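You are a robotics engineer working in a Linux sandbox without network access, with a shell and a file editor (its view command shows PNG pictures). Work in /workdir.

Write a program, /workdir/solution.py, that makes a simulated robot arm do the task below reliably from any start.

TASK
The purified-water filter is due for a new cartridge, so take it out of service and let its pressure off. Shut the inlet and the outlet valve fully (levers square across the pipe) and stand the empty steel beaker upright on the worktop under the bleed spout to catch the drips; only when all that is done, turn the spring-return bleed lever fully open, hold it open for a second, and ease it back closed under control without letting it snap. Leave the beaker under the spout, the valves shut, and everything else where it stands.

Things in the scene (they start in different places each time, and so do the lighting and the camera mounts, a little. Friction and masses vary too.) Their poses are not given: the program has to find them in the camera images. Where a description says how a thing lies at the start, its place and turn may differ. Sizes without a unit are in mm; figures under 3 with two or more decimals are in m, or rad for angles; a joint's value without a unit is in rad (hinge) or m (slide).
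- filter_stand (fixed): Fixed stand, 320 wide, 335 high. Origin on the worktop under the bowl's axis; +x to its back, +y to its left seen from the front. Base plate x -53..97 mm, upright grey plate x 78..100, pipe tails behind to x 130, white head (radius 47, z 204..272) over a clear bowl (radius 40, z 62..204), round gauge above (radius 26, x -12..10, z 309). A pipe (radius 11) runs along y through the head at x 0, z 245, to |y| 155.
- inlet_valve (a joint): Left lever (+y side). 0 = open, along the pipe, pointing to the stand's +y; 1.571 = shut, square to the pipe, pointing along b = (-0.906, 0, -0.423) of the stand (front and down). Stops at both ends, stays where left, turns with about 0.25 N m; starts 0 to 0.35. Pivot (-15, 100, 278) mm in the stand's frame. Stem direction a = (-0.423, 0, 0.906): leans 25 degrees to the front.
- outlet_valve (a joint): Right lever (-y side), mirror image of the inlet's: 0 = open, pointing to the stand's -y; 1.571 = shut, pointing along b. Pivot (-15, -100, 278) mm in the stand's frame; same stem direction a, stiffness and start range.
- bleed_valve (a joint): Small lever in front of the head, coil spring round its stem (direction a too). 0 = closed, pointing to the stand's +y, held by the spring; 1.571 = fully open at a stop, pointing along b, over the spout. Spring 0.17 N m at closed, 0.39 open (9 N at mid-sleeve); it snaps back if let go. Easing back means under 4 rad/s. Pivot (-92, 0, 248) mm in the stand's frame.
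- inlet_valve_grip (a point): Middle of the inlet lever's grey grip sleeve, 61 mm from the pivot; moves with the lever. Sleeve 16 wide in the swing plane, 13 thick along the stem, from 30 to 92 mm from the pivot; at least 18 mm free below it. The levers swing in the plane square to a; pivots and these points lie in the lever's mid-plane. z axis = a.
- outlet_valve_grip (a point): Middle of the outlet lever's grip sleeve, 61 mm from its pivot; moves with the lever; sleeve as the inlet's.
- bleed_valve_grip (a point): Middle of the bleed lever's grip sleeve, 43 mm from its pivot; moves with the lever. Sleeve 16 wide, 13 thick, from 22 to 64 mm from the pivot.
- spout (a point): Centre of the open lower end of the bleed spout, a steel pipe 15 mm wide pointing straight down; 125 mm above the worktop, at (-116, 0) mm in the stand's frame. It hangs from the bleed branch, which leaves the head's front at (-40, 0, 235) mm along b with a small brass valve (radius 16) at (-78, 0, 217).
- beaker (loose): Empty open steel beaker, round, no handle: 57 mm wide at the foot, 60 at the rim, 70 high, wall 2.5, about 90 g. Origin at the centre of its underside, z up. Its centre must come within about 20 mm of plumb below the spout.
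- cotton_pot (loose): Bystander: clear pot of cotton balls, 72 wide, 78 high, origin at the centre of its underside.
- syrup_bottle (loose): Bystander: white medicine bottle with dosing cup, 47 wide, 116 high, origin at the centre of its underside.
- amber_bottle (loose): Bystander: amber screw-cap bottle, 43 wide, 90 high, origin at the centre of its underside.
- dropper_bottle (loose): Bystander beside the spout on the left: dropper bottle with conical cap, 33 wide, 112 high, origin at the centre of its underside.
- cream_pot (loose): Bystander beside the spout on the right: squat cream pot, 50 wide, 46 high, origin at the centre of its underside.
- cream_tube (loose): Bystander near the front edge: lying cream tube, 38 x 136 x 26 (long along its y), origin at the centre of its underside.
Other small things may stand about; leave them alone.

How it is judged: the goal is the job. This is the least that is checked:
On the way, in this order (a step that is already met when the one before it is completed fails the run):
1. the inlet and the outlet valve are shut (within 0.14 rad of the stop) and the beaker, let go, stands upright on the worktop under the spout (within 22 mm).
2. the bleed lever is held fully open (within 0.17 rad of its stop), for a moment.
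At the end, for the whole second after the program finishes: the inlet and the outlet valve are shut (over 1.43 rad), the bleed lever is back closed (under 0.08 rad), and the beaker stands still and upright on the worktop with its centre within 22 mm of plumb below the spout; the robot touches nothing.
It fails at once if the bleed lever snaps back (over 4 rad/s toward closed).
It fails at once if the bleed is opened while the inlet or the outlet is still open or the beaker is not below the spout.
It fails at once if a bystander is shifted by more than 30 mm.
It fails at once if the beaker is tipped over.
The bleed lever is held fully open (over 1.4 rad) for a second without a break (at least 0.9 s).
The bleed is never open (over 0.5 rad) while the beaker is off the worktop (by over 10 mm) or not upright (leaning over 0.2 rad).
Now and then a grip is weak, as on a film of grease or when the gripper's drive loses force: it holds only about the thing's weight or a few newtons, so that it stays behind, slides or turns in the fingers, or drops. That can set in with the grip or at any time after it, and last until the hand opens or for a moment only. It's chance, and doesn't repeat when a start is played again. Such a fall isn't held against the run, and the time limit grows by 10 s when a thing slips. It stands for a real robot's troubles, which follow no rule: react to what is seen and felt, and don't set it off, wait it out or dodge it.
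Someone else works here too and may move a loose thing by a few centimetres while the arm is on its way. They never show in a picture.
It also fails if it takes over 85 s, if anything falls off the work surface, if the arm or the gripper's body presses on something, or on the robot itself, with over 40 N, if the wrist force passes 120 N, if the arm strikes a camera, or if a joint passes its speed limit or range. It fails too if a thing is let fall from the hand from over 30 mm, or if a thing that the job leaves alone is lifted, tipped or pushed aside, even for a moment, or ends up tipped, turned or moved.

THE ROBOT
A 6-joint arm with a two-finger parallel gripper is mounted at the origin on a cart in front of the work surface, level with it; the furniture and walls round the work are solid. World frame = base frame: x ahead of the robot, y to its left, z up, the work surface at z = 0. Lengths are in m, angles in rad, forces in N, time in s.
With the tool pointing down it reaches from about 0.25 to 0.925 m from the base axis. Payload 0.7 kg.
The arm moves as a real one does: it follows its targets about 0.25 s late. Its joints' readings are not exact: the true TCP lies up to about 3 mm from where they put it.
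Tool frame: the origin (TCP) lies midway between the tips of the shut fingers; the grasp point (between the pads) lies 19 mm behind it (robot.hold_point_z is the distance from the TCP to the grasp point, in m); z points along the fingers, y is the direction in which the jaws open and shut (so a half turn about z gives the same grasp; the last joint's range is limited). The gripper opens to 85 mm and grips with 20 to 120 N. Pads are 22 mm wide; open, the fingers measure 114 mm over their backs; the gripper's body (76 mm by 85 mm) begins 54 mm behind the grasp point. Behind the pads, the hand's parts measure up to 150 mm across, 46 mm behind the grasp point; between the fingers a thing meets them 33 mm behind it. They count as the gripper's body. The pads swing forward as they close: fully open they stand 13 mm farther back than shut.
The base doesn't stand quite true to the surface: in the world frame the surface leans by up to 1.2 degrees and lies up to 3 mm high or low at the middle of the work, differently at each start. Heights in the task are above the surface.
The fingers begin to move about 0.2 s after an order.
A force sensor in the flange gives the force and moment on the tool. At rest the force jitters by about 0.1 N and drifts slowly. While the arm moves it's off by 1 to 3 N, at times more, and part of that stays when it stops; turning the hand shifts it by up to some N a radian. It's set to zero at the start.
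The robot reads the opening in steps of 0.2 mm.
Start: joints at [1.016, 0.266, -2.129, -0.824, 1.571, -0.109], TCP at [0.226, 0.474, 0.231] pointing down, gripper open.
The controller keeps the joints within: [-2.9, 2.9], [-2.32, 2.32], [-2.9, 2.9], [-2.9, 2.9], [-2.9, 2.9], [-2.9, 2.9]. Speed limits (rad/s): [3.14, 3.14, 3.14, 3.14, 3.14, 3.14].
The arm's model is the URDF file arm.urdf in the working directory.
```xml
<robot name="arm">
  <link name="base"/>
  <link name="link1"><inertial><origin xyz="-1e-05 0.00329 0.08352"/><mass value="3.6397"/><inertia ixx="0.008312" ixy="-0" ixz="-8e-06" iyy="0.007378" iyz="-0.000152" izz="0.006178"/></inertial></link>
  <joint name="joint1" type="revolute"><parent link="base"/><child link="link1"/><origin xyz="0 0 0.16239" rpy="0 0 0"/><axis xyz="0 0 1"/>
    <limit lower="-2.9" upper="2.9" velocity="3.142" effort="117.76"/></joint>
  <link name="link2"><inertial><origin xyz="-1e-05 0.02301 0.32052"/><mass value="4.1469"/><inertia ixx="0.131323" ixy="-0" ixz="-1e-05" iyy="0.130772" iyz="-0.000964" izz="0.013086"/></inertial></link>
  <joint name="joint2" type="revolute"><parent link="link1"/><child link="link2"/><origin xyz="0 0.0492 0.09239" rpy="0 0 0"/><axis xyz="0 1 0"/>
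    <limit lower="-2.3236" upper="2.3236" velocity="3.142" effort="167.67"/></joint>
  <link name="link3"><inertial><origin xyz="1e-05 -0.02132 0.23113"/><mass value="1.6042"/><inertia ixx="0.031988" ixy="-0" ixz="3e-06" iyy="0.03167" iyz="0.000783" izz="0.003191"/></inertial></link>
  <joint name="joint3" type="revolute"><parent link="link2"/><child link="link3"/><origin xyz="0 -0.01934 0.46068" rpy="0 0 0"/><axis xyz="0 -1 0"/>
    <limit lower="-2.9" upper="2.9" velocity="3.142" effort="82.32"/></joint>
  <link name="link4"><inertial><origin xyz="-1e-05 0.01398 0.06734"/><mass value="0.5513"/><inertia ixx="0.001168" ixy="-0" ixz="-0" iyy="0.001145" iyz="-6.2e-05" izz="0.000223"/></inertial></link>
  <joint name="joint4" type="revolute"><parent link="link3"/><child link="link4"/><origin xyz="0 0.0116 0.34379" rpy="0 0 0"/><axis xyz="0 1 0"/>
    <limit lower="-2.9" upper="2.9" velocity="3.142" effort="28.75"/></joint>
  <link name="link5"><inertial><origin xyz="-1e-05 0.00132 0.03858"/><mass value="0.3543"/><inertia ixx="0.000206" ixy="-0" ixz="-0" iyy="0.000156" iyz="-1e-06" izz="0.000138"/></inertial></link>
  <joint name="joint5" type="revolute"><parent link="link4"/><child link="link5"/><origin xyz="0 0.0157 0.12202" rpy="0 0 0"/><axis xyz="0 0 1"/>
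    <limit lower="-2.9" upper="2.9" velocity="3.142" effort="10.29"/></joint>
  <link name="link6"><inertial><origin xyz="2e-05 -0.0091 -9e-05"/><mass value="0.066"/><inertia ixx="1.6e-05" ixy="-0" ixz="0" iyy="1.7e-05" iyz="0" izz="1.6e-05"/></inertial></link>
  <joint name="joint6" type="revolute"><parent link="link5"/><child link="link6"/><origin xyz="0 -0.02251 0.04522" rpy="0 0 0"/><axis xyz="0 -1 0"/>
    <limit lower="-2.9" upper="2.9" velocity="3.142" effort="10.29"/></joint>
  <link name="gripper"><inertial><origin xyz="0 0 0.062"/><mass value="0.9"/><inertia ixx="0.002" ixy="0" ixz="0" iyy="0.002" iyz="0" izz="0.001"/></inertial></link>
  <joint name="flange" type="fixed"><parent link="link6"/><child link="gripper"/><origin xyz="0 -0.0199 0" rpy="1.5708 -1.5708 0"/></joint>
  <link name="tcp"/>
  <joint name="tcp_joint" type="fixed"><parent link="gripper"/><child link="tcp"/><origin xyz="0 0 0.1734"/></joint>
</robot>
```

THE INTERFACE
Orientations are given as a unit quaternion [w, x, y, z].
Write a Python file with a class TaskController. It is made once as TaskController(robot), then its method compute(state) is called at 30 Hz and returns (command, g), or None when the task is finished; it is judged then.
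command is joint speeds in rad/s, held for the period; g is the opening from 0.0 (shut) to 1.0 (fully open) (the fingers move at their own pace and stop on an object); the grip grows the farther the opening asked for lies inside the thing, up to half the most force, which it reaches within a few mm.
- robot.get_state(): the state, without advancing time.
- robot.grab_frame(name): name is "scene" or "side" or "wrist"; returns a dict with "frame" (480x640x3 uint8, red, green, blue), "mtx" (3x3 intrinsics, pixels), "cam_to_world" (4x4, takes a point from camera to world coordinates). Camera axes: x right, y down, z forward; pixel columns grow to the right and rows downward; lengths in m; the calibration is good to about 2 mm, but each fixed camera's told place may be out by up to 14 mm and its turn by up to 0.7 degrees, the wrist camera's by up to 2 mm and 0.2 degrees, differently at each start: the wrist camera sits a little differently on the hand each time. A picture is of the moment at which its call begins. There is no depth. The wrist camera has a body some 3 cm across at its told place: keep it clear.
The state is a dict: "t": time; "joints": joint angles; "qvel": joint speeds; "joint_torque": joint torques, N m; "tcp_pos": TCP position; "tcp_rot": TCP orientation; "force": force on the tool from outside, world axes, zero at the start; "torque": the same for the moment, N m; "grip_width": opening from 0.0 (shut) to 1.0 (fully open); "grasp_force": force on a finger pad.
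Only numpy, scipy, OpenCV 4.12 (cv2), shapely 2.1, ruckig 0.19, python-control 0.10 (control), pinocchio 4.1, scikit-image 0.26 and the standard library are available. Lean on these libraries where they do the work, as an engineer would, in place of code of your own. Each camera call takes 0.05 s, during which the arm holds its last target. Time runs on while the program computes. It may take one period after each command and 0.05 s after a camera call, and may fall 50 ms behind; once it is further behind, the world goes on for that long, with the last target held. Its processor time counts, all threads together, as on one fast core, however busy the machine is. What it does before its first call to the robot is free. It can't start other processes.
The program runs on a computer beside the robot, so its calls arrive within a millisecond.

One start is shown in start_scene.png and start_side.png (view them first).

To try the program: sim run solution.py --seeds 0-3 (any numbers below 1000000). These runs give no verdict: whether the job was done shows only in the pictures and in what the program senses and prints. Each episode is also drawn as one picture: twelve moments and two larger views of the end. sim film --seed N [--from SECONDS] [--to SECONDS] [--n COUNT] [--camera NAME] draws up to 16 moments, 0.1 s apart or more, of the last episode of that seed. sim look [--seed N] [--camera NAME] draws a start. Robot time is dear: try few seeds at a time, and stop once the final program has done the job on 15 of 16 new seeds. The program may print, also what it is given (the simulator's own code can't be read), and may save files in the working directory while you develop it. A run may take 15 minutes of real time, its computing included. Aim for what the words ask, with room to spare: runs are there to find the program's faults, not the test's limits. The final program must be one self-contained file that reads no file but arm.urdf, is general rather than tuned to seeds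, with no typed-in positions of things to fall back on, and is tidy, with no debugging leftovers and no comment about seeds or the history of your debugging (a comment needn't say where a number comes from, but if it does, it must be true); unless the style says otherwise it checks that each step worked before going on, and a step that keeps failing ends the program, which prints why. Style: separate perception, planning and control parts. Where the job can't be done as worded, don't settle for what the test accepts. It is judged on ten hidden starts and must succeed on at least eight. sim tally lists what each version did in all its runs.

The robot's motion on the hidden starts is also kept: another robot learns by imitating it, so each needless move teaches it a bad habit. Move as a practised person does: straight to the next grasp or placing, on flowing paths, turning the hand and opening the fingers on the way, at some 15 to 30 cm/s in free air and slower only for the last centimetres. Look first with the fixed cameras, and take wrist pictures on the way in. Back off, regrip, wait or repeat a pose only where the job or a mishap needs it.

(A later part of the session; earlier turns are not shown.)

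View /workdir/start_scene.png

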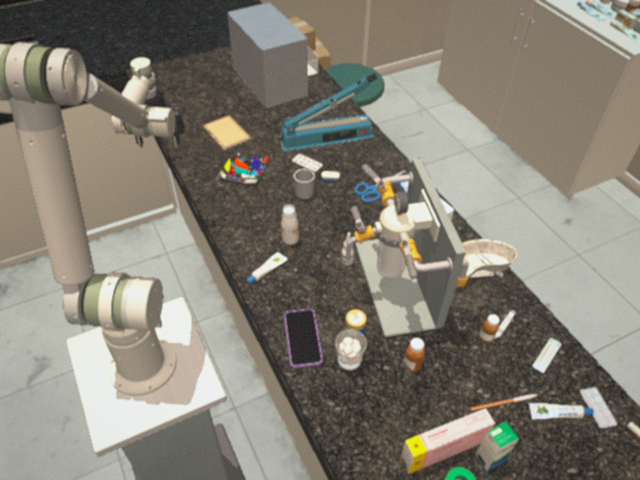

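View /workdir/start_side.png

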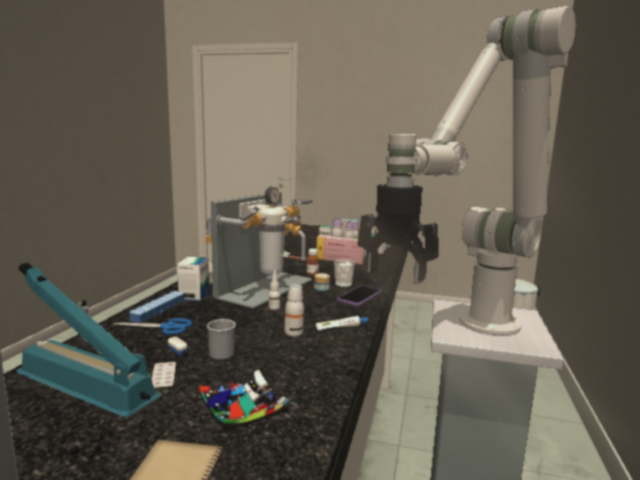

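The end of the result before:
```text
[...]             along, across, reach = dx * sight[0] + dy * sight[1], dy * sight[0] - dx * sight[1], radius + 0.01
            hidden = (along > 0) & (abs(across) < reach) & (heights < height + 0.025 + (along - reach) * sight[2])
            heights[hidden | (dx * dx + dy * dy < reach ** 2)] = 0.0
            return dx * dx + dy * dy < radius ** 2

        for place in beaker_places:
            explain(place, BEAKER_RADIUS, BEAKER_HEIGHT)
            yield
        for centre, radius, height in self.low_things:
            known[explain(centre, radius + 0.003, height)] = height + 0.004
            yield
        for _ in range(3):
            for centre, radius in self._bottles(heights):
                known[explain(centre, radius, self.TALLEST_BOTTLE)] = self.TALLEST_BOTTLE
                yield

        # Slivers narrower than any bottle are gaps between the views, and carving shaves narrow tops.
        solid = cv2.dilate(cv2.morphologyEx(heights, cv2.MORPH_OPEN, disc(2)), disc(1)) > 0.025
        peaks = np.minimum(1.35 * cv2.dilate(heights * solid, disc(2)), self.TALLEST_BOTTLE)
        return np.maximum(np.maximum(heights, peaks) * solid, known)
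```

```bash
cd /workdir; sed -n 85,150p dev/src/c_planning.py; cat dev/t12.py dev/an.py; sim tally
```

```bash
cd /workdir/dev; python3 t15.py 7 11 13 25 6 8
```

```text

def over_lever(stand, lever):
    """The two poses from which the fingertips come down behind a lever."""
    return [pushing_poses(stand, lever, BEHIND, height) for height in (3 * LEAD, 2 * LEAD)]


def off_lever(stand, lever):
    """Poses that take the fingertips up from a lever at its stop."""
    return [pushing_poses(stand, lever, SWING - back, height)
            for back, height in ((0.03, 0.0), (0.08, LEAD), (0.1, 2 * LEAD))]


def valve_path(arm, stand, lever, start, leaving):
    """From the start pose over the top of the stand to a valve lever, and round with it."""
    stem = stand.rotation @ STEM
    target = over_lever(stand, lever)[-1]
    if leaving:
        corners = [start, moved(start, 0.03 * stem), moved(start, 0.085 * stem)]
    else:
        corners = [start, start + (target - start) * (0.45, 0.7, 0.0, 0.8, 0.8)]
        corners[1][2] = target[2] + 0.08
    way = rounded(*corners, moved(target, 0.06 * stem), target)
    return Path(arm, (way, FREE_SPEED, SHUT), *swing_legs(stand, lever))


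def ease_back_path(arm, stand, angle):
    """Back with the open bleed lever until it rests, and up off it."""
    back = pushing_poses(stand, BLEED, np.linspace(angle, 0.0, 80))
    away = [pushing_poses(stand, BLEED, *at)
            for at in ((0.0, 0.0), (BEHIND, 0.0), (BEHIND, 0.02), (BEHIND, 0.04), (0.3, 0.065))]
    return Path(arm, (back, 0.8 * BLEED.push_speed, SHUT), (rounded(*away), 2 * NEAR_SPEED, SHUT))


def grip_poses(place, yaw, pitch):
    """The hand round the beaker standing at place: pads high on its wall, so that the rim keeps
    clear of the palm, and a little short of its axis, so that the hand keeps clear of the spout."""
    poses = vectors(*place, yaw, pitch)
    heading = vectors(np.cos(poses[..., 3]), np.sin(poses[..., 3]), 0.0)
    to_tips = 0.0187 + pad_setback(BEAKER_OPENING)
    poses[..., :3] += 0.057 * EZ - 0.005 * heading + to_tips * tool_axes(poses)[..., 2, :]
    return poses


def backed_off(poses, distance):
    """Poses drawn back from the beaker, a little more steeply than the fingers point."""
    direction = tool_axes(poses + (0, 0, 0, 0, 0.15))[..., 2, :]
    return poses - distance * np.concatenate([direction, np.zeros_like(poses[..., 3:])], axis=-1)


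def raised(poses, height):
    return poses + (0, 0, height, 0, 0)


def holding_spheres(pitch):
    """Spheres in the tool frame that cover the hand and the beaker in it."""
    pose = grip_poses(np.zeros(3), 0.0, pitch)
    angles, heights = np.meshgrid(np.linspace(0, 2 * np.pi, 10, endpoint=False), (0.007, 0.035, 0.063))
    centres = vectors(0.023 * np.cos(angles), 0.023 * np.sin(angles), heights).reshape(-1, 3)
    beaker = np.c_[(centres - pose[:3]) @ tool_axes(pose).T, np.full(len(centres), 0.009)]
    return np.vstack([hand_spheres(BEAKER_OPENING), beaker])


class Obstacles:
    """Signed distance to the stand and to the things on the worktop, on a grid."""
    LAYERS, RANGE = 80, 7       # distances are exact up to RANGE cells

from an import *
def run(g):
    while True:
        try: next(g)
        except StopIteration as e: return e.value
def replay(s):
    d=load(s);S=d['S'];V=[View(n,f,st) for n,f,st,ph in d['fr'] if ph in('','shut_valve')];sv=Survey();run(sv.add_fixed(V[0],V[1],S))
    for v in V[2:]: run(sv.add_wrist(v,S))
    B=sv.beaker_places(S);H=run(sv.heights(S,B));O=Obstacles(H,S);run(O.build());return d,S,V,sv,B[-1],H,Planner(Arm(),O)
if __name__=='__main__':
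  o=[]
  for s in sys.argv[1:]:
    d,S,V,sv,b,H,P=replay(s);g=S.to_world(SPOUT_FOOT);yaws=np.radians(np.arange(-80,111,10));print(s,g,b,S.yaw,'\n    ',np.degrees(yaws).round().astype(int))
    for p in (34,39,43,50):
        poses=grip_poses(g,yaws,np.radians(p));G=P.gaps(poses,hand_spheres(RELEASE),floor=False);G2=P.gaps(raised(poses,.038),holding_spheres(np.radians(p)),floor=False)
        print(p,(np.minimum(G.min(1),G2.min(1))*1000).astype(int),G.argmin(1))
    im=top(H).copy();px=lambda p:(int((.70-p[1])/CELL*3),int((.9-p[0])/CELL*3));cv2.circle(im,px(g),18,(255,255,255));cv2.circle(im,px(b),18,(255,255,255))
    c=g+[.1,.1,.007];free=sum(v.rectify(bare_worktop(v)*(1-v.hidden(S))*255,c,-EY*.001,-EX*.001,(200,200))>200 for v in V[2:]);f=cv2.applyColorMap((free*50).clip(0,255).astype('u1'),cv2.COLORMAP_JET);cv2.circle(f,(100,100),29,(255,255,255))
    r=V[0].rectify(V[0].image,c,-EY*.001,-EX*.001,(200,200))[...,::-1].copy();cv2.circle(r,(100,100),29,(255,255,255))
    o.append(np.hstack([im,cv2.resize(f,(450,450)),cv2.resize(r,(450,450))]))
  cv2.imwrite('dev/m.png',np.vstack(o))
from u import *
import os,sys,time;os.chdir('/workdir');exec(open('solution.py').read())
def load(s):
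    d=pickle.load(open(f'dev/d2/s{s}.pkl','rb'));d['S']=Frame(*d['stand']);return d
def top(h): return cv2.resize(cv2.applyColorMap((h*1250).clip(0,255).astype('u1'),cv2.COLORMAP_JET).transpose(1,0,2)[::-1,::-1],None,fx=3,fy=3,interpolation=cv2.INTER_NEAREST)
def plot(t,rows,W=1900,H=190):
    out=[]
    for name,ys in rows:
        im=np.full((H,W,3),255,'u1');ys=np.atleast_2d(ys);lo,hi=ys.min(),ys.max()+1e-9
        for k in range(int(t[0])+1,int(t[-1])+1): x=int((k-t[0])/(t[-1]-t[0])*W);cv2.line(im,(x,0),(x,H),(220,220,220));cv2.putText(im,str(k),(x+2,H-4),0,.4,(90,90,90))
        y0=int(H-6-(0-lo)/(hi-lo)*(H-12));cv2.line(im,(0,y0),(W,y0),(200,200,200))
        for y,c in zip(ys,((0,0,220),(0,150,0),(220,0,0),(0,150,200),(200,0,200),(0,0,0))): cv2.polylines(im,[np.c_[(t-t[0])/(t[-1]-t[0])*W,H-6-(y-lo)/(hi-lo)*(H-12)].astype(np.int32)],False,c,1,cv2.LINE_AA)
        cv2.putText(im,f'{name} {lo:.3f}..{hi:.3f}',(4,14),0,.5,(0,0,0));out.append(im)
    return np.vstack(out)
if __name__=='__main__':
    d=load(sys.argv[1]);lg=d['log'][:-1];S=d['S'];t=np.array([l['st']['t'] for l in lg]);P=np.array([hand_pose(l['st']) for l in lg]);F=np.array([l['st']['force'] for l in lg])
    v=np.linalg.norm(np.gradient(P[:,:3],t,axis=0),axis=1)
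    cv2.imwrite('dev/m.png',plot(t,[('speed',v),('force',(F@S.rotation).T),('qvel',np.array([l['st']['qvel'] for l in lg]).T),('cmd',np.array([l['out'][0] for l in lg]).T),('grip',np.array([[l['st']['grip_width'],l['out'][1],l['st']['grasp_force']/100] for l in lg]).T),('cpu',np.array([l['cpu'] for l in lg])),('z',P[:,2])]))
    for i,l in enumerate(lg):
        if np.linalg.norm(F[i])>7 and len(sys.argv)>2:
            lv=min(LEVERS,key=lambda v:np.linalg.norm(S.to_world(v.pivot)-P[i,:3]));print(round(t[i],2),lv.name,round(pushed_angle(S,lv,P[i]),3),round(pushed_angle(S,lv,l['tgt']),3),(F[i]@S.rotation).round(1),P[i,2].round(4))
    for e in d['ev']:
        if e[2]<.2: print(round(e[0],2),e[3], None if e[3] is None else (tool_axes(e[4])@(e[3]-e[4][:3])*1000).round(1))
    w=[cv2.putText(cv2.resize(f['frame'][...,::-1],(320,240),interpolation=cv2.INTER_AREA),f"{st['t']:.2f}",(3,15),0,.5,(0,255,255)) for n,f,st,ph in d['fr'][2:]];w+=[w[0]*0]*6
    cv2.imwrite('dev/m2.png',np.vstack([np.hstack(w[i*6:i*6+6]) for i in range(len(w)//6)]))
version 1, dev/probe0.py: 32 runs, on seeds 0-31; peak wrist force 0 N, highest fall 0 mm, largest shift of a thing to be left alone 0 mm
version 2, dev/probe1.py: 2 runs, on seeds 3,8; peak wrist force 1 N, highest fall 0 mm, largest shift of a thing to be left alone 0 mm
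version 3, dev/trial.py: 1 runs, on seeds 8; peak wrist force 34 N, highest fall 0 mm, largest shift of a thing to be left alone 0 mm
version 4, dev/trial.py: 4 runs, on seeds 0-3; peak wrist force 31 N, highest fall 0 mm, largest shift of a thing to be left alone 0 mm
version 5, dev/trial.py: 4 runs, on seeds 0-1,3-4; peak wrist force 33 N, highest fall 0 mm, largest shift of a thing to be left alone 0 mm
version 6, dev/trial.py: 5 runs, on seeds 0,4-7; peak wrist force 42 N, highest fall 0 mm, largest shift of a thing to be left alone 0 mm
version 7, dev/trial.py: 4 runs, on seeds 6,11,13,25; peak wrist force 46 N, highest fall 0 mm, largest shift of a thing to be left alone 0 mm
The program as it stands hasn't run.
```

```text
7 000 000 000 000 100 200 300 400 500 601 711 721 731 741 12 [ 0.  -0.2 -1.  -2.9  1.6 -0.1]
   spot [ 6. 19.  0.] -2.0 0.09 False None None
11 000 000 000 000 000 100 200 300 400 500 600 700 800 900 901 911 921 931 18 [ 0.2  1.3 -1.3  8.6 -1.4  6.2]
   spot [17.  3.  0.] 2.6 0.18 True [34. 65. 65.] 0.001
13 000 000 000 000 000 000 100 200 300 400 500 600 700 801 911 921 931 941 17 [ 0.3  0.2 -1.4  2.  -3.6  2.5]
   spot [13. -3.  0.] 6.7 0.09 True [ 42. -25.  70.] 0.005
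25 000 000 000 000 000 000 000 100 200 300 400 500 600 700 801 911 921 931 14 [ 0.3  0.4 -0.9  4.4  0.6  0.8]
   spot [0. 0. 0.] 21.1 0.1 True [ 39. -25.  40.] 0.005
6 000 000 000 000 000 000 100 200 300 400 500 600 700 800 900 900 900 900 12 [ -2.3 -13.1   1.2   0.6  -0.    7. ]
   spot [ 0. -1.  0.] 9.1 0.09 True [39. 65. 40.] 0.013
8 000 000 000 000 100 200 200 300 401 511 521 531 541 12 [ 0.1  0.6 -0.4  6.3 -1.1  2.8]
   spot [0. 0. 0.] 10.0 0.08 True [34. 70. 70.] 0.009
```

View /workdir/dev/m.png

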